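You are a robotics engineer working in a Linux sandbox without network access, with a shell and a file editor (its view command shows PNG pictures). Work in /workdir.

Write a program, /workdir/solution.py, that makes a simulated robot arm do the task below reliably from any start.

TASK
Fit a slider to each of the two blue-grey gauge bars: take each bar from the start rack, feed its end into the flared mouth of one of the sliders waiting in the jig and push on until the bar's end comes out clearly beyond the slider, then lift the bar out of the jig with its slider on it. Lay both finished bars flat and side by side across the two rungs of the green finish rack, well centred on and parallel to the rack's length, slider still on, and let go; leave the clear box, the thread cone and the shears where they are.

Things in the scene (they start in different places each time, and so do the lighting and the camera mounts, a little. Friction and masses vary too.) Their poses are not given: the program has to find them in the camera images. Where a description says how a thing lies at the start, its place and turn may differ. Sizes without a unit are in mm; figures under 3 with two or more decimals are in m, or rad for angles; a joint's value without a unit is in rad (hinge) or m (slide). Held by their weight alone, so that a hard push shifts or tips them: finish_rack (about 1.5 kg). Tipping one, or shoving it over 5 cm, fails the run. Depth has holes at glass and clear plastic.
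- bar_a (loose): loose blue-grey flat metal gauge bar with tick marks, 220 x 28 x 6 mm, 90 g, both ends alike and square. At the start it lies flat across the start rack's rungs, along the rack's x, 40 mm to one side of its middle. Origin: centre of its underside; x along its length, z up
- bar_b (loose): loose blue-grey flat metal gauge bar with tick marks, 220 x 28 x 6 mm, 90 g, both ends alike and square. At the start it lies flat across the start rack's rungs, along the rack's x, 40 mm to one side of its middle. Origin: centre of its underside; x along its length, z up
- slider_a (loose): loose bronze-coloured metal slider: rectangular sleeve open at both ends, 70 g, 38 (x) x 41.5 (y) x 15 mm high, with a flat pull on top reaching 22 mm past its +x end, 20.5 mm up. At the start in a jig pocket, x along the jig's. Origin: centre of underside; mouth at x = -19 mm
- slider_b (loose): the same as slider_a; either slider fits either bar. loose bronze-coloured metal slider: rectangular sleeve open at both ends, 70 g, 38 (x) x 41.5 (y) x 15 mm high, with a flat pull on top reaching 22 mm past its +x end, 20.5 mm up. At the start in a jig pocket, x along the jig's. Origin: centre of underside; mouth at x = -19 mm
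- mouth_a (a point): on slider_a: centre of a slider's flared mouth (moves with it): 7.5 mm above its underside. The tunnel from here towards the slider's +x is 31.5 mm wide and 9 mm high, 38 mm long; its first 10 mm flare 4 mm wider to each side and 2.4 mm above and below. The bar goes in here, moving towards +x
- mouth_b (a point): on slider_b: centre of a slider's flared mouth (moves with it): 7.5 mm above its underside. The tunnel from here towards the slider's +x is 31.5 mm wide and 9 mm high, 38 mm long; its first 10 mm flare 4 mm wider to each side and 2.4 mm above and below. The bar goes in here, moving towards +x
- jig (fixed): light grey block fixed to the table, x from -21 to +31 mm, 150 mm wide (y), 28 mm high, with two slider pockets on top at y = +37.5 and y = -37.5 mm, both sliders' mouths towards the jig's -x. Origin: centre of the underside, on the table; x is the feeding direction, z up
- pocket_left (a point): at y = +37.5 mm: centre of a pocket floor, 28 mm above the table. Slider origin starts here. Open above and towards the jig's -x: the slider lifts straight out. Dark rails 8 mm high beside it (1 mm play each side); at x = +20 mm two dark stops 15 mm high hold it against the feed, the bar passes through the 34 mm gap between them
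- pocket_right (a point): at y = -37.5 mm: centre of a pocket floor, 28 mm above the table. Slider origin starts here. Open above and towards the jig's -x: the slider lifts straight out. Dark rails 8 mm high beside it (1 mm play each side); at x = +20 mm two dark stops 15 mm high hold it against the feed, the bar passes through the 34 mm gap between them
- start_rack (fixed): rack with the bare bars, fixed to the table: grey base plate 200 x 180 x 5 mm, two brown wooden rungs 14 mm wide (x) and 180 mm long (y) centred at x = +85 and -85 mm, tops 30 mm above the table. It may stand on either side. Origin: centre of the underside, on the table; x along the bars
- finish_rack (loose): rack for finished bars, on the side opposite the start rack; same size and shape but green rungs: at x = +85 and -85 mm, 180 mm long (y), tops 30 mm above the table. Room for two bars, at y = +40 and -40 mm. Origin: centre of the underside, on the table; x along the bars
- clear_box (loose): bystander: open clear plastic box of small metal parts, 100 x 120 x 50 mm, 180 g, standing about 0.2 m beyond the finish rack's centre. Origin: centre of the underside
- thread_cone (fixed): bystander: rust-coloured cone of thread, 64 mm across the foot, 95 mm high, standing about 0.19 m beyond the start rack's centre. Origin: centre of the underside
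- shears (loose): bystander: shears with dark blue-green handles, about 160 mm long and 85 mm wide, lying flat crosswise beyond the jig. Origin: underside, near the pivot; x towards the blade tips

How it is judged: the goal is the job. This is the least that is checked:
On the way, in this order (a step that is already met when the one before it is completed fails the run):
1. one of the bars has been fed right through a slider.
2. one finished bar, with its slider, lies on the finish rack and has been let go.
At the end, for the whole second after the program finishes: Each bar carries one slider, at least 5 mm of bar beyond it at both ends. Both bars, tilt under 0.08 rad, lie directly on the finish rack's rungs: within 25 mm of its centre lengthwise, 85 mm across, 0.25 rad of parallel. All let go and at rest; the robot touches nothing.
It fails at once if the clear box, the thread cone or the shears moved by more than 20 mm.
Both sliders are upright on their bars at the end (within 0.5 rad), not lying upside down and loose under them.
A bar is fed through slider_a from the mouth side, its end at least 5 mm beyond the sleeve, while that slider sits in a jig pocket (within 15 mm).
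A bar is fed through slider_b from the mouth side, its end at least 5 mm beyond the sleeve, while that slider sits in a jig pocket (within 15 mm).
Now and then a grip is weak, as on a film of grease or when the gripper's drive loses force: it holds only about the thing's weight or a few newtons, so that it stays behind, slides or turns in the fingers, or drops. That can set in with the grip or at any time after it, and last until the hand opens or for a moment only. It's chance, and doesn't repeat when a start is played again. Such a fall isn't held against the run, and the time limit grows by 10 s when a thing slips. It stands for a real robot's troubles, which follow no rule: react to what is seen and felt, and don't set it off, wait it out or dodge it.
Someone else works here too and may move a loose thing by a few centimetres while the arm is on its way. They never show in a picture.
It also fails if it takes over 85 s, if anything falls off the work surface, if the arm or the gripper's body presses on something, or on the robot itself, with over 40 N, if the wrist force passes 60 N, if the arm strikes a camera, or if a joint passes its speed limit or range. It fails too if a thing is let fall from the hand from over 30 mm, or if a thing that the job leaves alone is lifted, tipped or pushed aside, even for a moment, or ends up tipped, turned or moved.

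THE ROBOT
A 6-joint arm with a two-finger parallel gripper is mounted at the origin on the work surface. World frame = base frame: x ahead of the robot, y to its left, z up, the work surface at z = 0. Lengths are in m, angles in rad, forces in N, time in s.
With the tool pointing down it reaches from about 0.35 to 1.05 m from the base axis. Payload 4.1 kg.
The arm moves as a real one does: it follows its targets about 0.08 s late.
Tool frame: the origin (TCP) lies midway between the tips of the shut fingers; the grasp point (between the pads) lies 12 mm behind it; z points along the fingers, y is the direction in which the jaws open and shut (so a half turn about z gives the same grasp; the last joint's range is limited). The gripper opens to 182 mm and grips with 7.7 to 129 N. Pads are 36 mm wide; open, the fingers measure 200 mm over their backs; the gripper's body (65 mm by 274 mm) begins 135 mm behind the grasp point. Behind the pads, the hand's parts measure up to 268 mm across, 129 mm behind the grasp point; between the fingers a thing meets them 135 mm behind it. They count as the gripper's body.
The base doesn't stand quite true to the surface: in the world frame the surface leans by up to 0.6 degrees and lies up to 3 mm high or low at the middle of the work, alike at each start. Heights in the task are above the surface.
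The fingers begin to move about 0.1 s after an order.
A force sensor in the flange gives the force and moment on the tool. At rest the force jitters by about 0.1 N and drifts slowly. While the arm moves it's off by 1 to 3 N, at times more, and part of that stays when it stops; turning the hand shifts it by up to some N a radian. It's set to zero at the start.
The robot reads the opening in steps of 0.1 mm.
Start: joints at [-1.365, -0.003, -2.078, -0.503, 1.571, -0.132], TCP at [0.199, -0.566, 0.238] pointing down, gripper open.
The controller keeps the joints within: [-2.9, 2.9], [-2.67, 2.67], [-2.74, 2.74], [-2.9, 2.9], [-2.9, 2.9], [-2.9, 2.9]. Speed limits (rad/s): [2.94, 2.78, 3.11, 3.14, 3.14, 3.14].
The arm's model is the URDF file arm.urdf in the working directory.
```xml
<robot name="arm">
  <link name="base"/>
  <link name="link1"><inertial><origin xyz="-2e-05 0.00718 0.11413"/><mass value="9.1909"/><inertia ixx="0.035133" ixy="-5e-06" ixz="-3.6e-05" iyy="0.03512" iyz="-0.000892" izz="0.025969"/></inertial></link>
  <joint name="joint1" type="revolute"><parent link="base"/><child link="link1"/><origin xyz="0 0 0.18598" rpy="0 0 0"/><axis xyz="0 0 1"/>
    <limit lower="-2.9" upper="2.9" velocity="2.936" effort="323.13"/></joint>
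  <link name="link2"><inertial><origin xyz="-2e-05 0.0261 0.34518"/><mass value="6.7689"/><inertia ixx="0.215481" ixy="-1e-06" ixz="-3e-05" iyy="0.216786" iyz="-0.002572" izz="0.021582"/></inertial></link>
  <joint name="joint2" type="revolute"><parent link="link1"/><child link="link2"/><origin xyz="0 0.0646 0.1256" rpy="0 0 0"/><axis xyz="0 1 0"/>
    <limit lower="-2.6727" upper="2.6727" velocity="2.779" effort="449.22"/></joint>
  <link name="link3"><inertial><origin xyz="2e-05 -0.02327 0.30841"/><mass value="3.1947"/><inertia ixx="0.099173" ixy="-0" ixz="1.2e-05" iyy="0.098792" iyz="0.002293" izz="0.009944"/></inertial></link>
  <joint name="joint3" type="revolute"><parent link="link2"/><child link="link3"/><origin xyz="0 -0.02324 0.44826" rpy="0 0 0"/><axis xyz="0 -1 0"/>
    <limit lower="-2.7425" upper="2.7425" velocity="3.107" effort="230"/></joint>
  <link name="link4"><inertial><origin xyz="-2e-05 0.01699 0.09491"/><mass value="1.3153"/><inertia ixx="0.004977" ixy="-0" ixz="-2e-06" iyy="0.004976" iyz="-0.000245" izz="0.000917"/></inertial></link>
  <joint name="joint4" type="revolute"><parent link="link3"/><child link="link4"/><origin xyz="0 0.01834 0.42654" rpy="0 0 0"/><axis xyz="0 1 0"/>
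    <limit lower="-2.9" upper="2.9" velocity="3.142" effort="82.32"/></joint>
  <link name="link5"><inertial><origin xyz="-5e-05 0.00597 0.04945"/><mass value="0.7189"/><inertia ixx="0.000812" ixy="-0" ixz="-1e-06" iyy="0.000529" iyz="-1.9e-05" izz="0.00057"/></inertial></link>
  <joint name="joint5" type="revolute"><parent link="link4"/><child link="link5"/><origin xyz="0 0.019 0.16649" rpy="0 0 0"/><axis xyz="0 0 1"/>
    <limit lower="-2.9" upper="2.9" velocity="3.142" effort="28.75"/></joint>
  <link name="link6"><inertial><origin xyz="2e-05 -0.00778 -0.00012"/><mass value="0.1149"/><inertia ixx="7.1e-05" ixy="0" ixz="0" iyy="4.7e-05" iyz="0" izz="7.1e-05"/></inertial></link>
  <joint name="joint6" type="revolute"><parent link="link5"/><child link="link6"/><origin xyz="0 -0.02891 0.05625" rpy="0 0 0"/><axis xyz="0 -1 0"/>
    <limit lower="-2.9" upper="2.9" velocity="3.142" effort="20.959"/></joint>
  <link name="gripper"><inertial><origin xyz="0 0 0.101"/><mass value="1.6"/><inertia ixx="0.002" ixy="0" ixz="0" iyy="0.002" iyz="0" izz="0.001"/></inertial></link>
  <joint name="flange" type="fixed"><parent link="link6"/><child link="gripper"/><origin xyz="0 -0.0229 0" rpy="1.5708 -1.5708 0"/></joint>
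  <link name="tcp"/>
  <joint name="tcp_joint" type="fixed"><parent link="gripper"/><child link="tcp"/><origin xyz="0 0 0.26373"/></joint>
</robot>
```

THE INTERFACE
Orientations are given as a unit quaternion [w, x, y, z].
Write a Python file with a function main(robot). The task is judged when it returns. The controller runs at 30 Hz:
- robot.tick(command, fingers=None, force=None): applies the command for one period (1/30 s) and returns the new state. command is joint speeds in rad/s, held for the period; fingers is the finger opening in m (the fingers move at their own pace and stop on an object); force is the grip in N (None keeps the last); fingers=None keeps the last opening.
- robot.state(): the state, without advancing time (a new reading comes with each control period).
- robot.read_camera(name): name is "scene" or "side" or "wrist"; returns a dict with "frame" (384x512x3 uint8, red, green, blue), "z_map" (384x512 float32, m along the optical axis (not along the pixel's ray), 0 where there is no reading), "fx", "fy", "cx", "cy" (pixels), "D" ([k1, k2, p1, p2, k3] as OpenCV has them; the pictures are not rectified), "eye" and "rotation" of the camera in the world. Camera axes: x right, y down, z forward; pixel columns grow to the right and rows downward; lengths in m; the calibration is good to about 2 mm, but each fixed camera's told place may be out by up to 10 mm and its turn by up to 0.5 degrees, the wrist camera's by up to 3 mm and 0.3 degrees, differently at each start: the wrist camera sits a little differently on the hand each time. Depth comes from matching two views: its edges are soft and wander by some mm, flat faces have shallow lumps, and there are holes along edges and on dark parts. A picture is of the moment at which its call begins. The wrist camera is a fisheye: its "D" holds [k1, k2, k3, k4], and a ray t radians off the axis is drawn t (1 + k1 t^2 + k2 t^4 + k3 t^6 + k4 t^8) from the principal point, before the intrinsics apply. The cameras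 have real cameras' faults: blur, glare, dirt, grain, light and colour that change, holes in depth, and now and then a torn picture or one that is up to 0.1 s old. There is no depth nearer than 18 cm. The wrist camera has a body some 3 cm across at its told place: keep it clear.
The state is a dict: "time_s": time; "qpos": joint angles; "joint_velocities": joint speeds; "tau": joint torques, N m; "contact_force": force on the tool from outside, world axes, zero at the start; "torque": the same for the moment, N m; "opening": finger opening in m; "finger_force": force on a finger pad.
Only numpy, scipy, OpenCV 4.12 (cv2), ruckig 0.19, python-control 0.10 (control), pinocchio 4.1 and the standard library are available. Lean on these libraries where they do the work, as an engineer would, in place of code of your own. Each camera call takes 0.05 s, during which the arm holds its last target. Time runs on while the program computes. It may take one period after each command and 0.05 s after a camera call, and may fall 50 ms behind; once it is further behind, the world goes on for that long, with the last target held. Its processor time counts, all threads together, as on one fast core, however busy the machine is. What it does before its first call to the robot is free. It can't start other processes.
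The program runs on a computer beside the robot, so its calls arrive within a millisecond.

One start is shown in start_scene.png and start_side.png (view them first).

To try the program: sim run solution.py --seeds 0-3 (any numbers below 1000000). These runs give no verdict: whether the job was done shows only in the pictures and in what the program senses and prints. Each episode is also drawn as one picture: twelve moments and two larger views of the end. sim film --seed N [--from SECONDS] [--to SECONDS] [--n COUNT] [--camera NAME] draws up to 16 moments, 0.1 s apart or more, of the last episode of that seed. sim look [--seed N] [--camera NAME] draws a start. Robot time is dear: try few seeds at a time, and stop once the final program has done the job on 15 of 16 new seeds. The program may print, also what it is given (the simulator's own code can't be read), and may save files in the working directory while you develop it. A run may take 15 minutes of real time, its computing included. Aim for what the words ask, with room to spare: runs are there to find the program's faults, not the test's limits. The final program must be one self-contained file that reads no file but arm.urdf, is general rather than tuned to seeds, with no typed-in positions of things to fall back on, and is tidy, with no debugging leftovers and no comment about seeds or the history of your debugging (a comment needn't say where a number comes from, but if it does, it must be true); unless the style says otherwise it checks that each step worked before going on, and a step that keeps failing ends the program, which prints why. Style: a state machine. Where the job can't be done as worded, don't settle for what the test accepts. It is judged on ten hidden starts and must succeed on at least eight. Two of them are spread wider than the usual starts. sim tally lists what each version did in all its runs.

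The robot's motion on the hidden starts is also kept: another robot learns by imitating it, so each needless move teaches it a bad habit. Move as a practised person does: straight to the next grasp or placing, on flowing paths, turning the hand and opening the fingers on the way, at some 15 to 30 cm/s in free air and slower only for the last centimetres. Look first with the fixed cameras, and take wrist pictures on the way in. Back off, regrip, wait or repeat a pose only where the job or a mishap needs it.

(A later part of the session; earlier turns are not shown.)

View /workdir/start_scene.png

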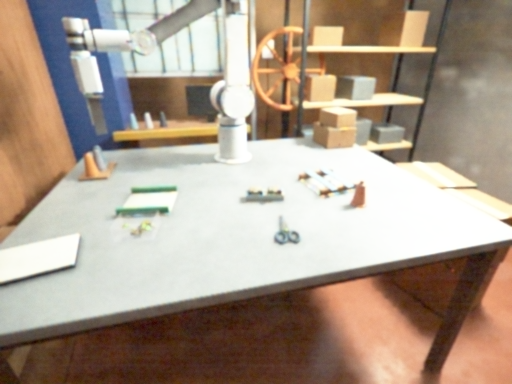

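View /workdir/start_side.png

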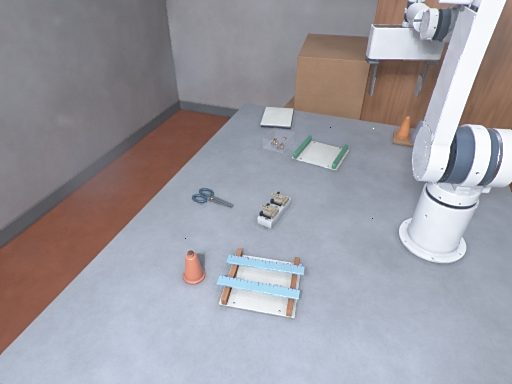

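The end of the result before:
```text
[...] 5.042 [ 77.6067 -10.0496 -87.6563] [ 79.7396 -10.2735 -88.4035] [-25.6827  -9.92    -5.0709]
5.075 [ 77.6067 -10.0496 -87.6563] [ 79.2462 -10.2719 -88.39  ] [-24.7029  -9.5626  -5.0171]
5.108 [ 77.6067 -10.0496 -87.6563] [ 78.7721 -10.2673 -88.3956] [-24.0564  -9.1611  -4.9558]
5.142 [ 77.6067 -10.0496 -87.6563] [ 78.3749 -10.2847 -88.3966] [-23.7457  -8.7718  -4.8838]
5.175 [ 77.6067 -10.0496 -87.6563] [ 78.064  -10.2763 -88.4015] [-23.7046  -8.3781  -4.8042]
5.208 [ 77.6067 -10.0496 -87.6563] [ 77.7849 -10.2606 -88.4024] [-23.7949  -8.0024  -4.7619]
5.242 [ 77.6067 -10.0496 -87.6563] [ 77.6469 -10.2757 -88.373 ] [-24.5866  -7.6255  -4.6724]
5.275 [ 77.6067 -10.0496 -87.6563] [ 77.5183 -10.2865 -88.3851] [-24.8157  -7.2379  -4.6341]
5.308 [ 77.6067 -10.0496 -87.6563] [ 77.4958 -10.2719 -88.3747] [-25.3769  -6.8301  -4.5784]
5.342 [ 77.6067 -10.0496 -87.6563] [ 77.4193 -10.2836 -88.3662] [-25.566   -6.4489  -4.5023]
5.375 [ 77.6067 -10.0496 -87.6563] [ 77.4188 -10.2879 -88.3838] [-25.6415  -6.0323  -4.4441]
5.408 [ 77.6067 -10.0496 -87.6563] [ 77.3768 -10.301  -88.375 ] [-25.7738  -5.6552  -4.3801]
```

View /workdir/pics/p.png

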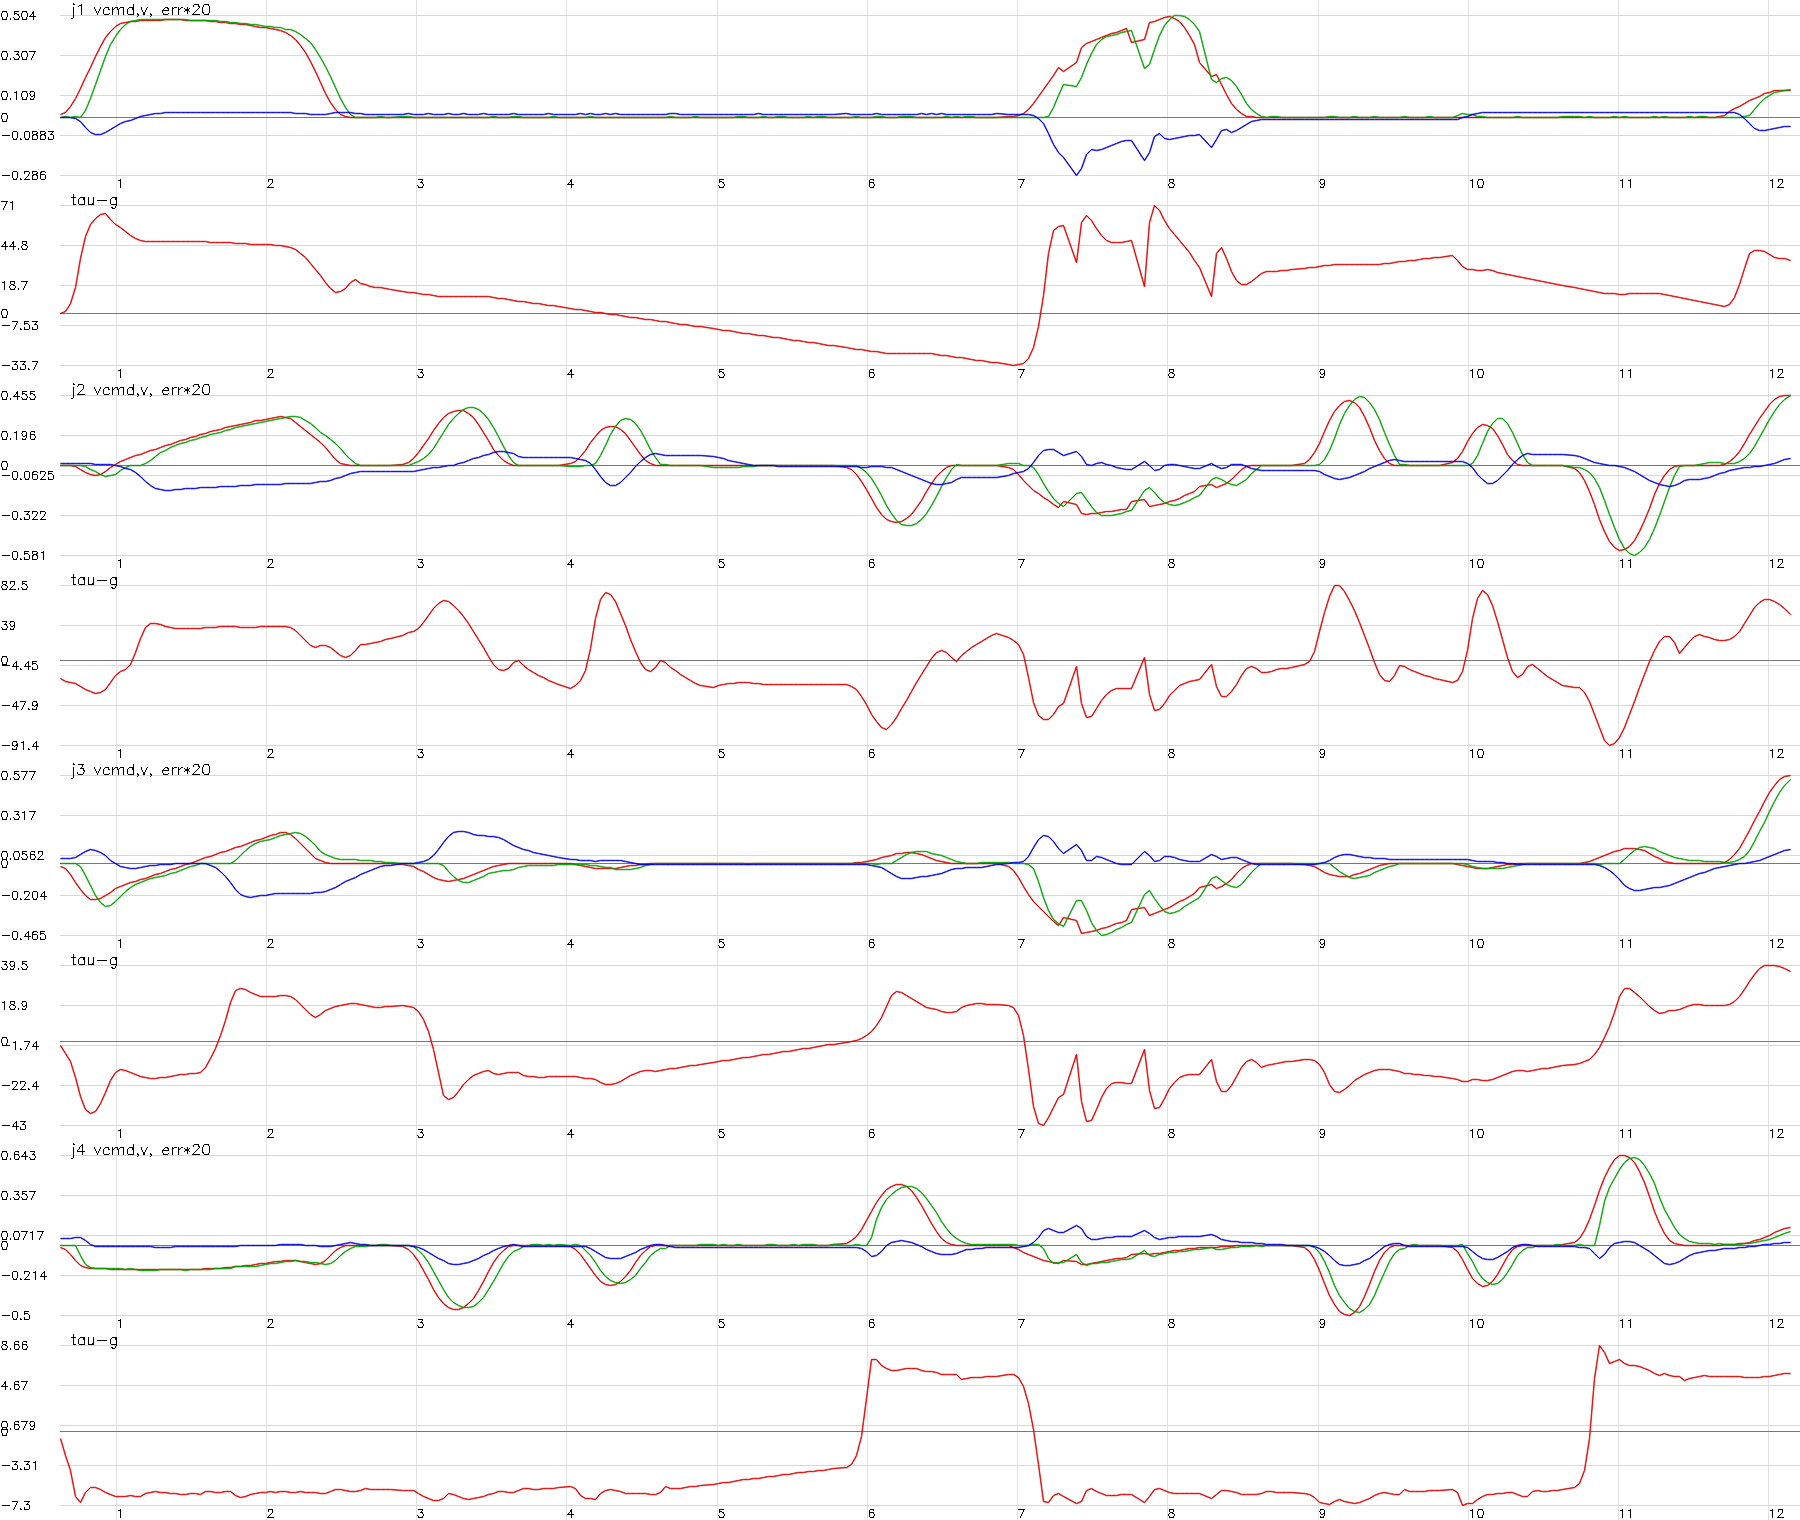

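```bash
cd /workdir; cat > dev/id.py <<'E'
from common import *
from plot import plot
from scipy.signal import lfilter
R=[]
for f in sorted(glob.glob('data/c1_*.pkl')):
    L=pickle.load(open(f,'rb'))['log']
    t=np.array([s['time_s'] for x,q,s in L]);Q=np.array([q for x,q,s in L]);Qa=np.array([s['qpos'] for x,q,s in L]);V=np.array([s['joint_velocities'] for x,q,s in L]);tau=np.array([s['tau'] for x,q,s in L])
    g=np.array([pin.computeGeneralizedGravity(M,Dd,q).copy() for q in Qa])
    tk=np.c_[t[1:]-1/30+1e-6,t[1:]].ravel();Qk=np.stack([Q[:-1],Q[1:]],1).reshape(-1,6)
    R.append((t,Q,Qa,V,tau-g,tk,Qk))
for j in range(6):
  best=[]
  for d in np.arange(0,.07,.005):
   for T in(.001,.01,.02,.03,.04,.05,.06):
    A=[];b=[]
    for t,Q,Qa,V,u,tk,Qk in R:
        tf=np.arange(t[0]-.2,t[-1]+.01,.001);qt=np.interp(tf-d,tk,Qk[:,j]);a=np.exp(-.001/T);qt=lfilter([1-a],[1,-a],qt-qt[0])+qt[0];vt=np.gradient(qt,tf)
        e=np.interp(t,tf,qt)-Qa[:,j];vt=np.interp(t,tf,vt);mv=(np.abs(np.diff(Q,axis=0)).max(1)>3e-3)
        A.append(np.c_[np.diff(e),-np.diff(V[:,j]),np.diff(vt)][mv]);b.append(np.diff(u[:,j])[mv])
    A=np.vstack(A);b=np.concatenate(b);c=np.linalg.lstsq(A,b,rcond=None)[0];best.append((np.std(b-A@c),np.std(b),d,T,*c))
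  best.sort();print(j);print(np.array(best[:3]))
E
python3 dev/id.py
```

```text
0
[[   1.2724    9.83      0.02      0.02   5124.8503  303.4139  158.3757]
 [   1.2848    9.83      0.02      0.03   4956.3315  309.0997  217.5616]
 [   1.2997    9.83      0.02      0.04   4961.3619  322.4113  280.9169]]
1
[[   1.8165   11.1429    0.02      0.03   6315.6992  383.3867  280.7681]
 [   1.8195   11.1429    0.02      0.04   6367.5875  397.9484  359.4917]
 [   1.8272   11.1429    0.02      0.05   6509.0567  411.7458  438.4878]]
2
[[   0.9824    4.8069    0.01      0.01   3338.8992  158.1268    6.3173]
 [   0.9824    4.8069    0.005     0.01   3337.6017  158.1161  -10.2882]
 [   0.9828    4.8069    0.015     0.02   3360.6249  157.9861   56.1171]]
3
[[   0.2484    1.0368    0.005     0.04   1293.7168   25.5983   -1.9212]
 [   0.2487    1.0368    0.01      0.04   1296.8342   25.4379    4.2913]
 [   0.2497    1.0368    0.        0.04   1289.9912   25.9766   -7.8351]]
4
[[    0.0167     0.0167     0.         0.001     13.9934    -0.4288 10271.8675]
 [    0.0167     0.0167     0.04       0.001     12.6882    -0.4419 -4042.8648]
 [    0.0167     0.0167     0.045      0.001     12.6882    -0.4419 -4042.8011]]
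5
[[  0.0656   0.2302   0.005    0.05   378.1307   5.3613   0.4405]
 [  0.0659   0.2302   0.       0.05   376.2622   5.4911  -1.2091]
 [  0.0664   0.2302   0.01     0.05   379.1306   5.3498   2.1848]]
```

```bash
cd /workdir; cat > dev/id2.py <<'E'
exec(open('dev/id.py').read().split('for j in range(6):')[0])
P={}
for j in (0,1,2,3,5):
  best=[]
  for d in np.arange(0,.05,.002):
   for T in(.0005,.005,.01,.015,.02,.03,.04,.05,.06):
    A=[];b=[];E=[]
    for t,Q,Qa,V,u,tk,Qk in R:
        tf=np.arange(t[0]-.2,t[-1]+.01,.001);qt=np.interp(tf-d,tk,Qk[:,j]);a=np.exp(-.001/T);qt=lfilter([1-a],[1,-a],qt-qt[0])+qt[0]
        e=np.interp(t,tf,qt)-Qa[:,j];mv=(np.abs(np.diff(Q,axis=0)).max(1)>3e-3);E.append(e)
        A.append(np.c_[np.diff(e),-np.diff(V[:,j])][mv]);b.append(np.diff(u[:,j])[mv])
    A=np.vstack(A);b=np.concatenate(b);c=np.linalg.lstsq(A,b,rcond=None)[0];best.append((np.std(b-A@c),d,T,*c,E))
  best.sort(key=lambda x:x[0]);print(j,np.array(best[0][:5]));P[j]=best[0]
  # plant
  A=[];b=[]
  for t,Q,Qa,V,u,tk,Qk in R:
    a=np.gradient(V[:,j],t);m=(abs(V[:,j])>.02)&(np.gradient(t)<.035)&(np.roll(np.gradient(t),1)<.035)&(np.roll(np.gradient(t),2)<.035);A.append(np.c_[a,V[:,j],np.sign(V[:,j]),np.ones(len(t))][m]);b.append(u[m,j])
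    print('  plant',np.linalg.lstsq(A[-1],b[-1],rcond=None)[0])
t,Q,Qa,V,u,tk,Qk=R[1];pan=[]
for j in P:
    I=u[:,j]-P[j][3]*P[j][5][1]+P[j][4]*V[:,j]
    pan.append((f'j{j+1} I/Kp, e, v/50',t,np.c_[I/P[j][3],np.clip(P[j][5][1]-V[:,j]*P[j][4]/P[j][3],-.012,.012),V[:,j]/50]*1e3))
plot(pan,'pics/p.png',H=280)
E
python3 dev/id2.py
```

View /workdir/pics/p.png

```text
0 [   1.4161    0.016     0.0005 6226.0575  336.5959]
  plant [12.1768 35.54   30.3814 -0.0383]
  plant [12.8692 35.9883 15.0096 15.0096]
  plant [12.1807 35.6503 30.3377 -0.0668]
1 [   1.9853    0.018     0.0005 7330.2797  372.9133]
  plant [21.2675 34.3119 23.0646 -0.3146]
  plant [21.5687 34.742  23.9212 -0.4488]
  plant [21.2618 33.9626 23.2001 -0.2859]
2 [   0.9824    0.008     0.01   3337.9809  158.1903]
  plant [ 7.8799 18.1247 18.2667  0.0692]
  plant [ 7.8892 17.5023 18.3443  0.1837]
  plant [ 7.8485 17.5741 18.3748  0.1145]
3 [   0.2484    0.006     0.04   1287.289    25.9888]
  plant [ 0.2943  1.7363  5.8621 -0.0941]
  plant [ 0.2584  1.392   5.8844 -0.169 ]
  plant [ 0.3214  1.773   5.8418 -0.1276]
5 [  0.0656   0.004    0.05   378.6369   5.3312]
  plant [0.1083 0.4732 1.1925 0.0026]
  plant [ 0.107   0.4788  1.1884 -0.0012]
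  plant [0.1155 0.4693 1.1942 0.0001]
```

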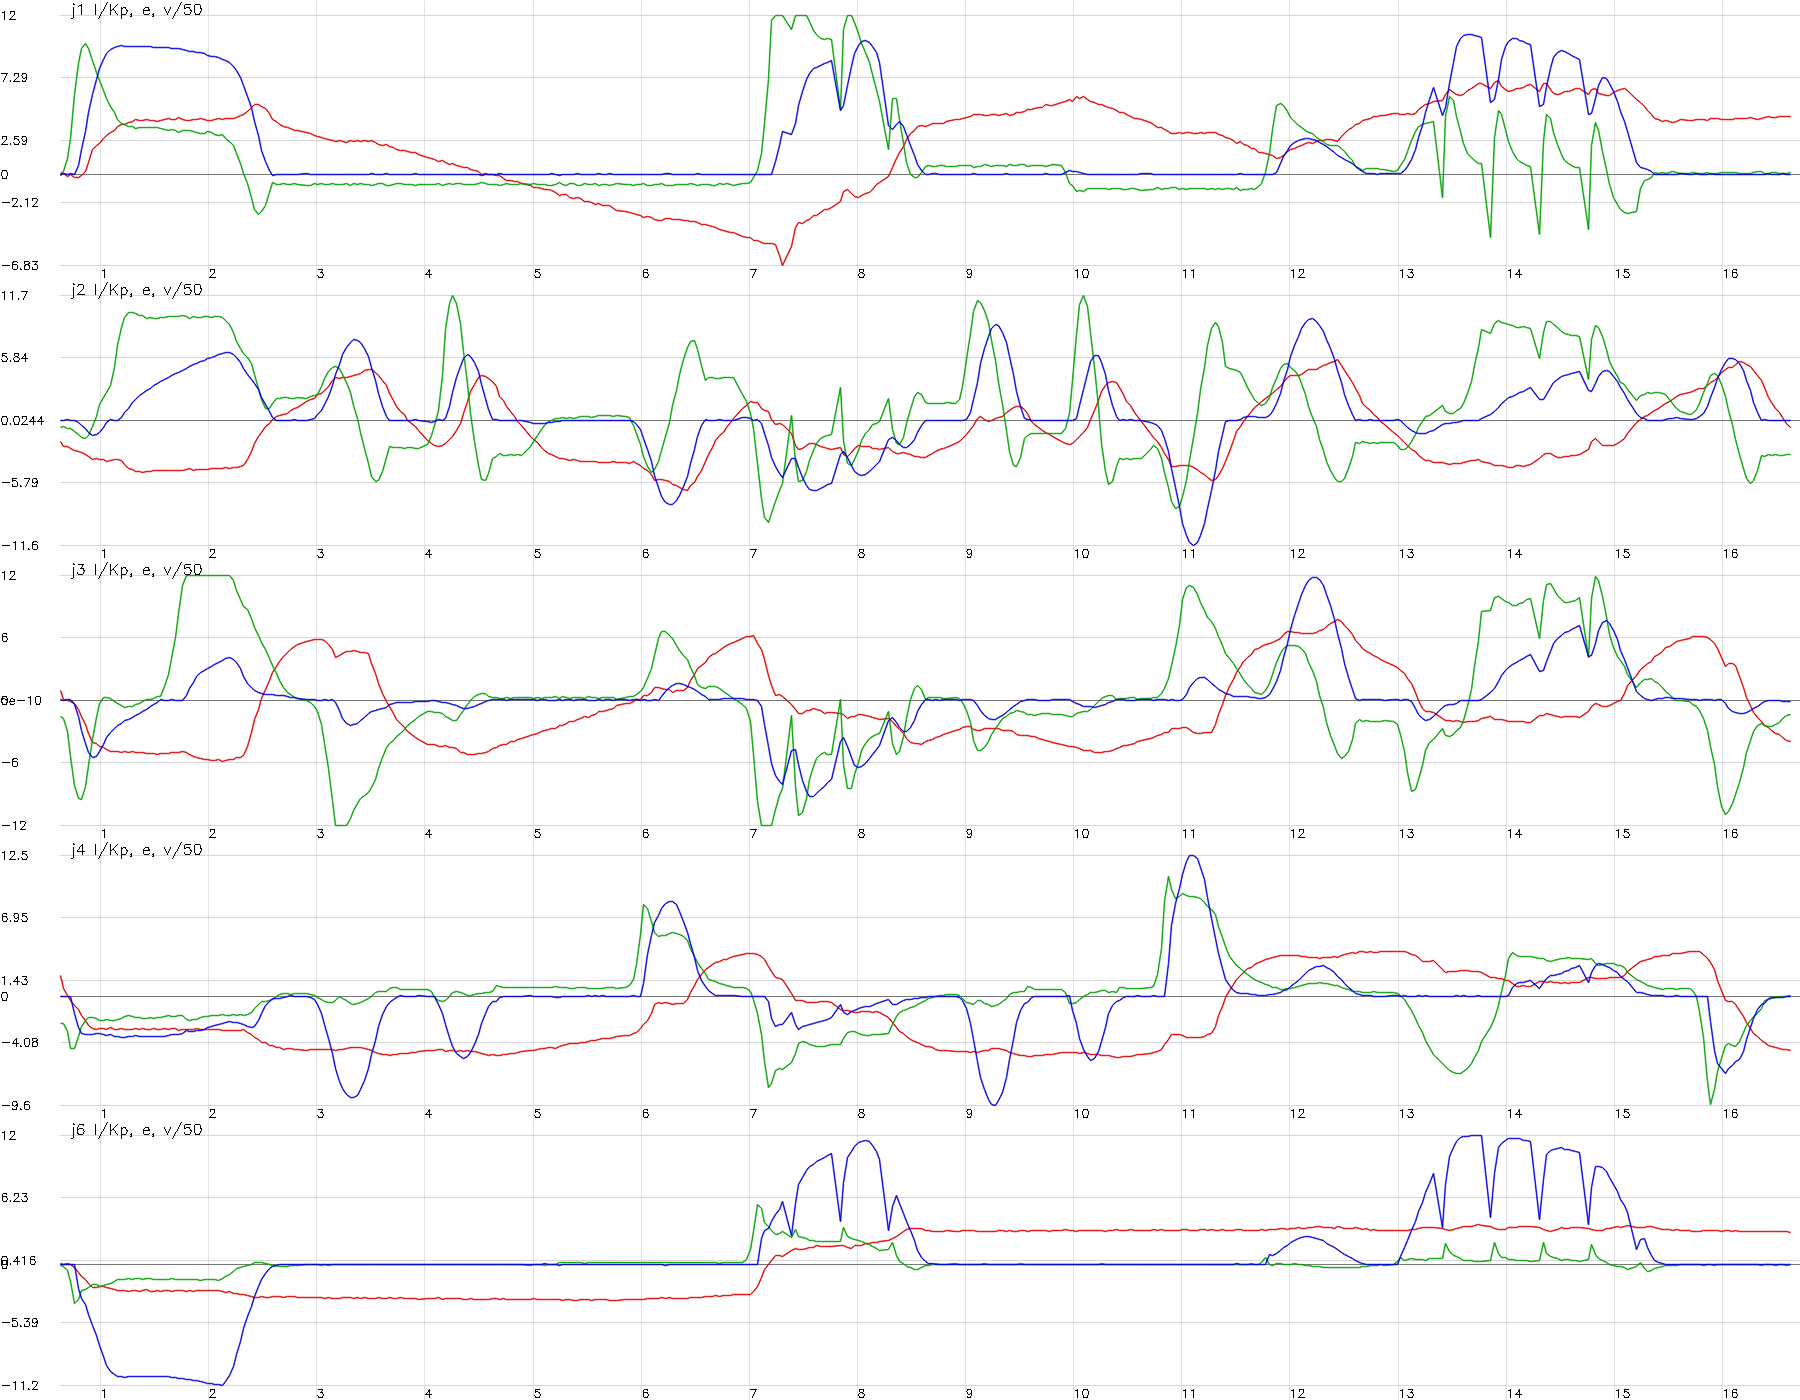

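```bash
cd /workdir; cat > dev/servo.py <<'E'
from common import *
from plot import plot
from ruckig import Ruckig,InputParameter,OutputParameter,Result
from cap1 import ik,Rdown
DT=1/30
KP=np.array([6200,7300,3340,1290,500,378.]);KD=np.array([336,373,158,26,8,5.3]);J=np.array([12.3,21.3,7.9,.3,.15,.11]);B=np.array([35.6,34,18,1.6,.7,.47]);F=np.array([30.3,23.4,18.3,5.86,1.6,1.19])
DEL=np.array([16,18,8,6,5,4]);TF=np.array([.001,.001,.01,.04,.05,.05])
class Plant:
    def __init__(s,q):s.q=q.copy();s.v=q*0;s.qt=q.copy();s.qf=q.copy();s.I=q*0;s.h=[q.copy()]*20;s.u=q*0
    def run(s,c,n):
        for _ in range(n):
            s.qt=s.qt+c*DT/33;s.h=s.h[1:]+[s.qt];d=np.array([s.h[-1-DEL[j]][j] for j in range(6)]);s.qf+=(d-s.qf)*(1-np.exp(-.001/TF))
            e=s.qf-s.q
            if abs(c).max()<.3:s.I+=4*KP*(e-KD/KP*s.v)*.001
            s.u=KP*e-KD*s.v+s.I
            Fs=F*(1+.22*np.exp(-abs(s.v)/.01));v=s.v+(s.u-B*s.v)/J*.001;s.v=np.sign(v)*np.maximum(abs(v)-Fs/J*.001,0);s.q=s.q+s.v*.001
def traj(yaw):
    c,s=np.cos(yaw),np.sin(yaw);x=np.array([.5,.3,.1,0]);out=[];p=np.array([.42,0,.03,yaw])
    for tg,v,a in((p+[0,0,.04,0],.3,.7),(p,.15,.6),(p+[.1*c,.1*s,0,0],.06,.4),(p+[.1*c,.1*s,.05,0],.15,.6),(p+[.1*c,.1*s,0,0],.1,.6)):
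        o=Ruckig(4,DT);i=InputParameter(4);O=OutputParameter(4);i.current_position=x;i.target_position=tg;i.max_velocity=[v,v,v,1];i.max_acceleration=[a,a,a,3];i.max_jerk=[4,4,4,20]
        while o.update(i,O)==Result.Working:out.append(np.array(O.new_position));O.pass_to_input(i)
        x=tg;out+=[tg]*3
    return np.array(out+[x]*20)
def sim(X,mode,kp=1,v0=.004,lam=6,ki=5,sm=.5):
    q=np.array([.5,0,-2,-.5,1.57,0.])
    for _ in range(5):q=ik(q,X[0,:3],Rdown(X[0,3]))
    P=Plant(q);H=[q]*5;cmd=[q]*3;off=q*0;E=[];Ih=q*0;V=[];acc=q*0;rng=np.random.default_rng(0)
    for x in X:
        qr=ik(H[-1],x[:3],Rdown(x[3]));lagged=.6*H[-3]+.4*H[-4];qm=P.q+rng.normal(0,1.5e-5,6);vm=P.v+rng.normal(0,1e-3,6);err=lagged-qm
        E.append(np.r_[fk(P.q)[0]-fk(lagged)[0],(pin.log3(fk(P.q)[1]@fk(lagged)[1].T))]);V.append(P.v.copy())
        v=(qr-H[-1])/DT;vp=(H[-1]-H[-2])/DT;a=(v-vp)/DT
        if mode==1:
            acc+=ki*DT*err;off=acc+kp*err
        if mode==2:
            seen=cmd[-1]-(.08-KD/KP)*(cmd[-1]-cmd[-2])/DT*0-(DEL*.001+TF)*(cmd[-1]-cmd[-2])/DT
            Ih+=sm*((P.u-KP*(seen-qm)+KD*vm)-Ih)
            off=(F*np.tanh((vp+lam*err)/v0)+J*a-Ih)/KP+kp*err
        if mode==3:
            # torque-free: the servo integrator is modelled as a leak of the feed-forward
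            want=F*np.tanh((vp+lam*err)/v0)/KP;acc+=ki*DT*err
            if abs(v).max()<.3: Ih+=4*DT*(off+err)
            off=want+J*a/KP-Ih+kp*err+acc
        c=qr+off;P.run((c-cmd[-1])/DT,33);cmd=cmd[1:]+[c];H=H[1:]+[qr]
    return np.array(E)*1e3,np.array(V)
if __name__=='__main__':
  pan=[]
  for kw in(dict(mode=0),dict(mode=1,kp=.5,ki=5),dict(mode=2,kp=.5,v0=.01),dict(mode=2,kp=1,v0=.01,sm=.3),dict(mode=3,kp=.5,v0=.01,ki=1)):
    X=traj(.1);E,V=sim(X,**kw);pan.append((str(kw),np.arange(len(E))*DT,E));print(kw,abs(E[50:]).max(0),E[50:].std(0))
  pan.append(('x',np.arange(len(E))*DT,X[:,:3]-X[-1,:3]));pan.append(('v',np.arange(len(E))*DT,V))
  plot(pan,'pics/p.png')
E
python3 dev/servo.py
```

View /workdir/pics/p.png

```text
{'mode': 0} [ 6.6362  2.6109  4.5099  2.5669 13.5091  3.7049] [2.1213 0.5653 1.6066 0.7048 4.4855 0.7448]
{'mode': 1, 'kp': 0.5, 'ki': 5} [5.3814 0.9411 4.4248 1.2445 9.3418 2.3198] [1.6194 0.3365 1.2256 0.479  3.0814 0.5665]
{'mode': 2, 'kp': 0.5, 'v0': 0.01} [1.9272 0.7392 2.4629 0.827  4.3377 0.6327] [0.6247 0.2956 0.8097 0.2646 1.6453 0.1858]
{'mode': 2, 'kp': 1, 'v0': 0.01, 'sm': 0.3} [1.9112 0.6924 2.6053 0.9761 5.1173 0.8473] [0.6648 0.2552 0.7906 0.2634 1.5974 0.1749]
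{'mode': 3, 'kp': 0.5, 'v0': 0.01, 'ki': 1} [3.0833 0.6948 2.3314 0.9076 4.7969 1.4534] [0.7588 0.3314 0.5547 0.1919 1.1714 0.2765]
```

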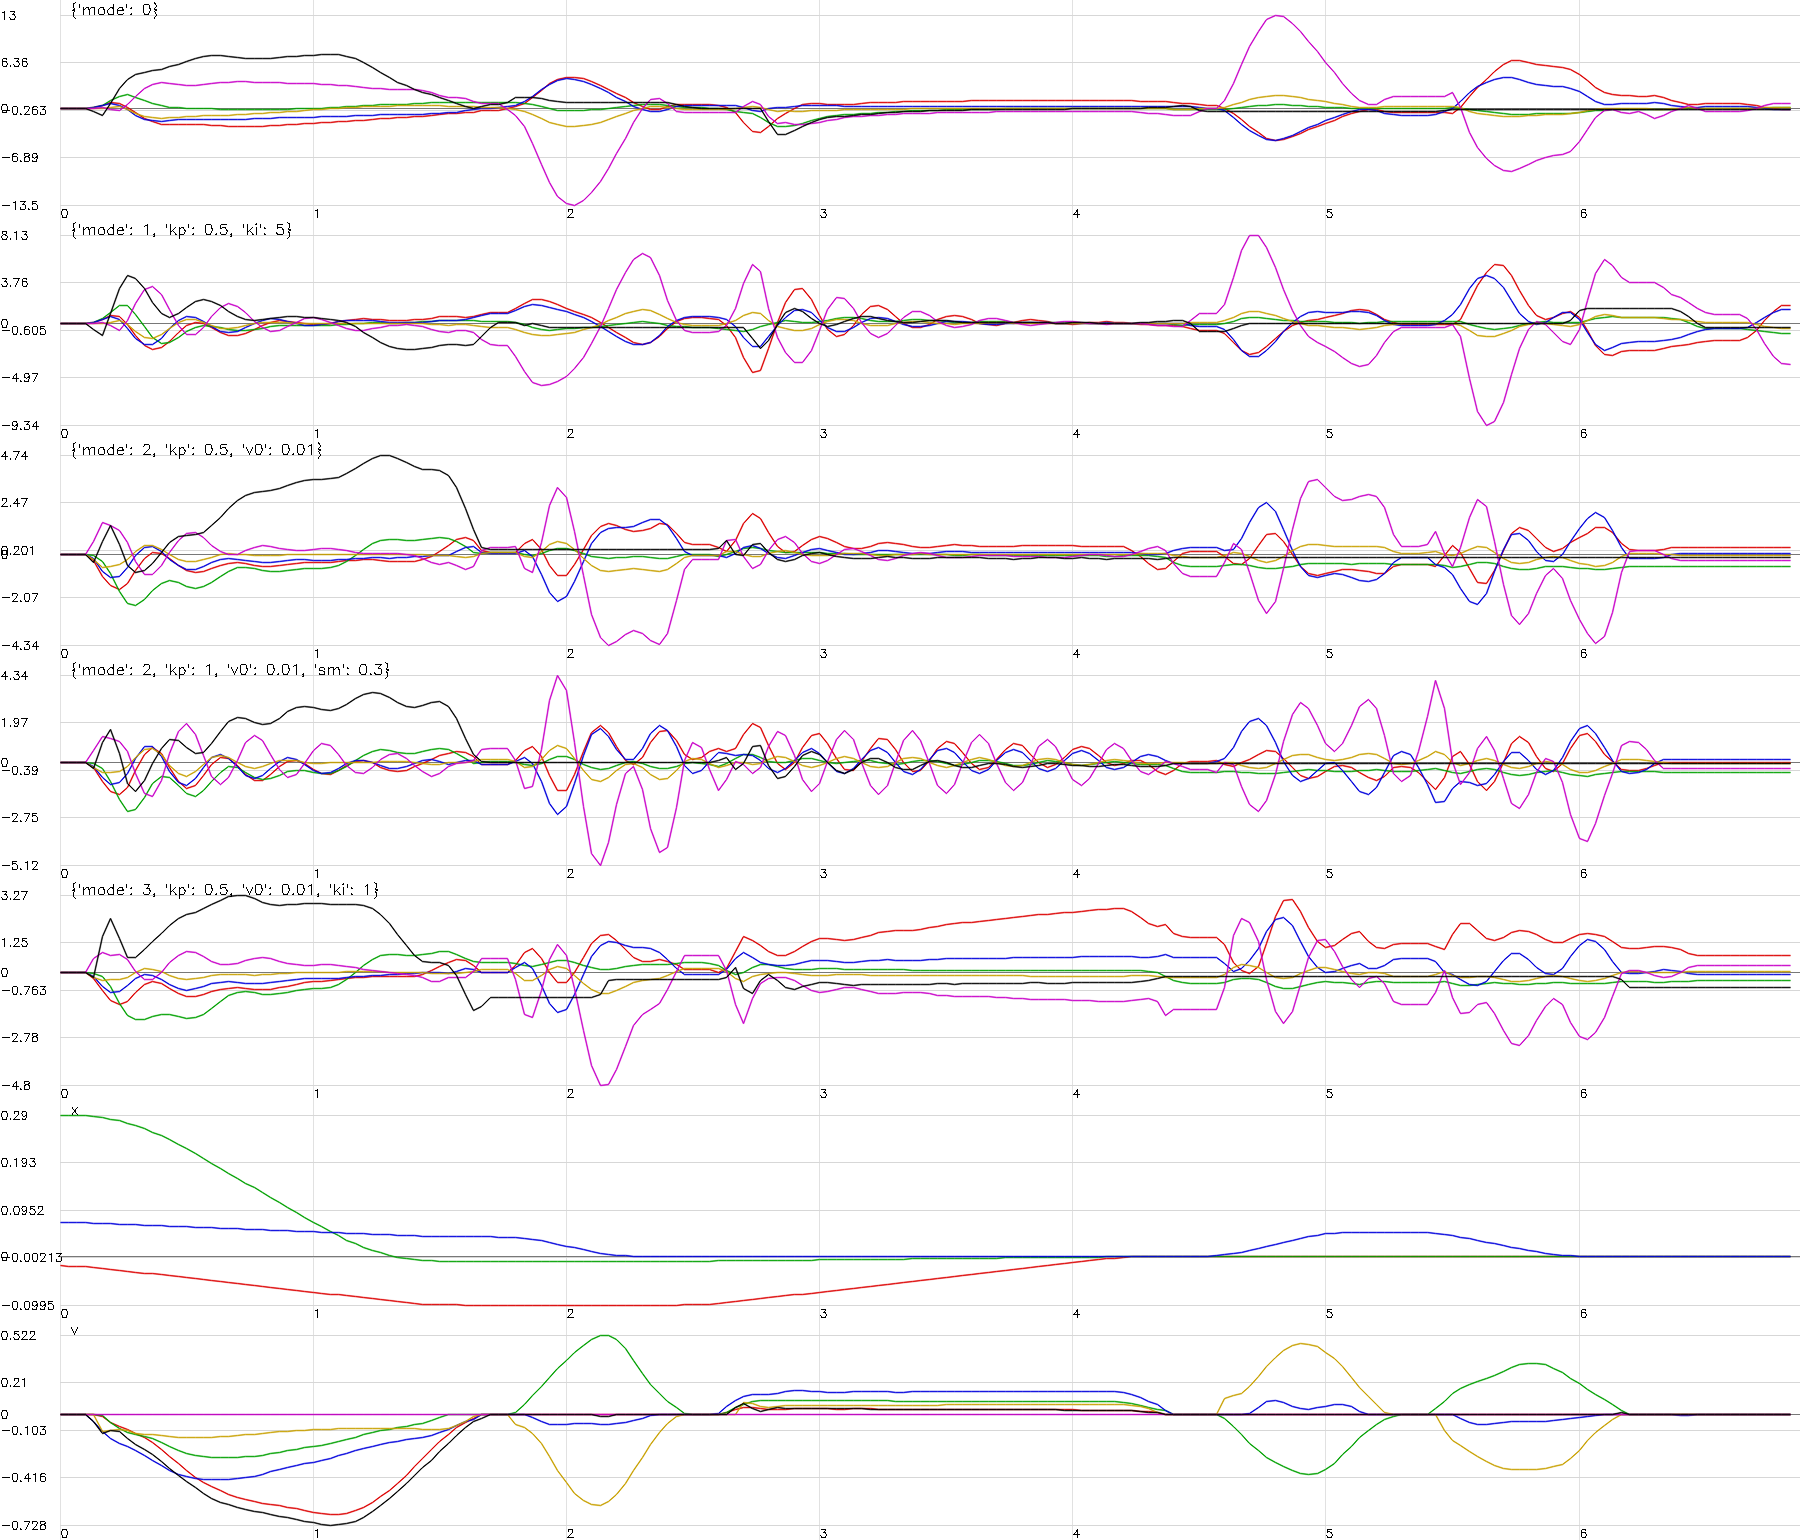

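```bash
cd /workdir; sed -i 's/sm=.5):/sm=.5,jf=1,lead=0):/; s/off=(F\*np.tanh((vp+lam\*err)\/v0)+J\*a-Ih)/off=(F*np.tanh((vp+lead*(v-vp)+lam*err)\/v0)+jf*J*a-Ih)/' dev/servo.py; cat > dev/s2.py <<'E'
from servo import *
pan=[]
for kw in(dict(kp=0,v0=.01),dict(kp=.3,v0=.01),dict(kp=.3,v0=.01,jf=0),dict(kp=.3,v0=.01,jf=.5),dict(kp=.3,v0=.02,jf=.5,lam=10,lead=1),dict(kp=.3,v0=.01,jf=.5,lam=10,lead=1,sm=.8),dict(kp=0,v0=.01,jf=.5,lam=6,lead=1)):
    X=traj(.5);E,V=sim(X,2,**kw);pan.append((str(kw),np.arange(len(E))*DT,E));print(kw,abs(E[50:]).max(0),E[50:].std(0))
plot(pan,'pics/p.png')
E
python3 dev/s2.py
```

```text
{'kp': 0, 'v0': 0.01} [2.2418 0.8432 2.757  1.29   6.7788 2.8954] [0.7938 0.4489 0.9936 0.2922 2.1472 0.7053]
{'kp': 0.3, 'v0': 0.01} [1.9752 0.7459 2.6716 0.9942 5.2239 2.0682] [0.705  0.3727 0.9211 0.2553 1.8972 0.5122]
{'kp': 0.3, 'v0': 0.01, 'jf': 0} [1.5437 0.4065 1.1432 0.8994 4.7221 2.0107] [0.4931 0.196  0.3951 0.2151 1.5262 0.5361]
{'kp': 0.3, 'v0': 0.01, 'jf': 0.5} [1.3994 0.6172 1.4764 0.6753 3.5476 2.1572] [0.466  0.2929 0.3894 0.1518 1.1831 0.4855]
{'kp': 0.3, 'v0': 0.02, 'jf': 0.5, 'lam': 10, 'lead': 1} [1.8276 1.0449 1.3347 0.6904 3.6267 1.4029] [0.7013 0.3872 0.5391 0.1692 1.4019 0.6369]
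{'kp': 0.3, 'v0': 0.01, 'jf': 0.5, 'lam': 10, 'lead': 1, 'sm': 0.8} [ 604.3469  328.662   700.9751 2999.833  3091.6682 2814.6944] [ 185.3726  218.513   233.8936 1242.1976 1442.102  1441.1661]
{'kp': 0, 'v0': 0.01, 'jf': 0.5, 'lam': 6, 'lead': 1} [1.4486 0.893  1.4147 0.7323 3.84   1.4509] [0.5568 0.5354 0.4577 0.1781 1.3667 0.8661]
```

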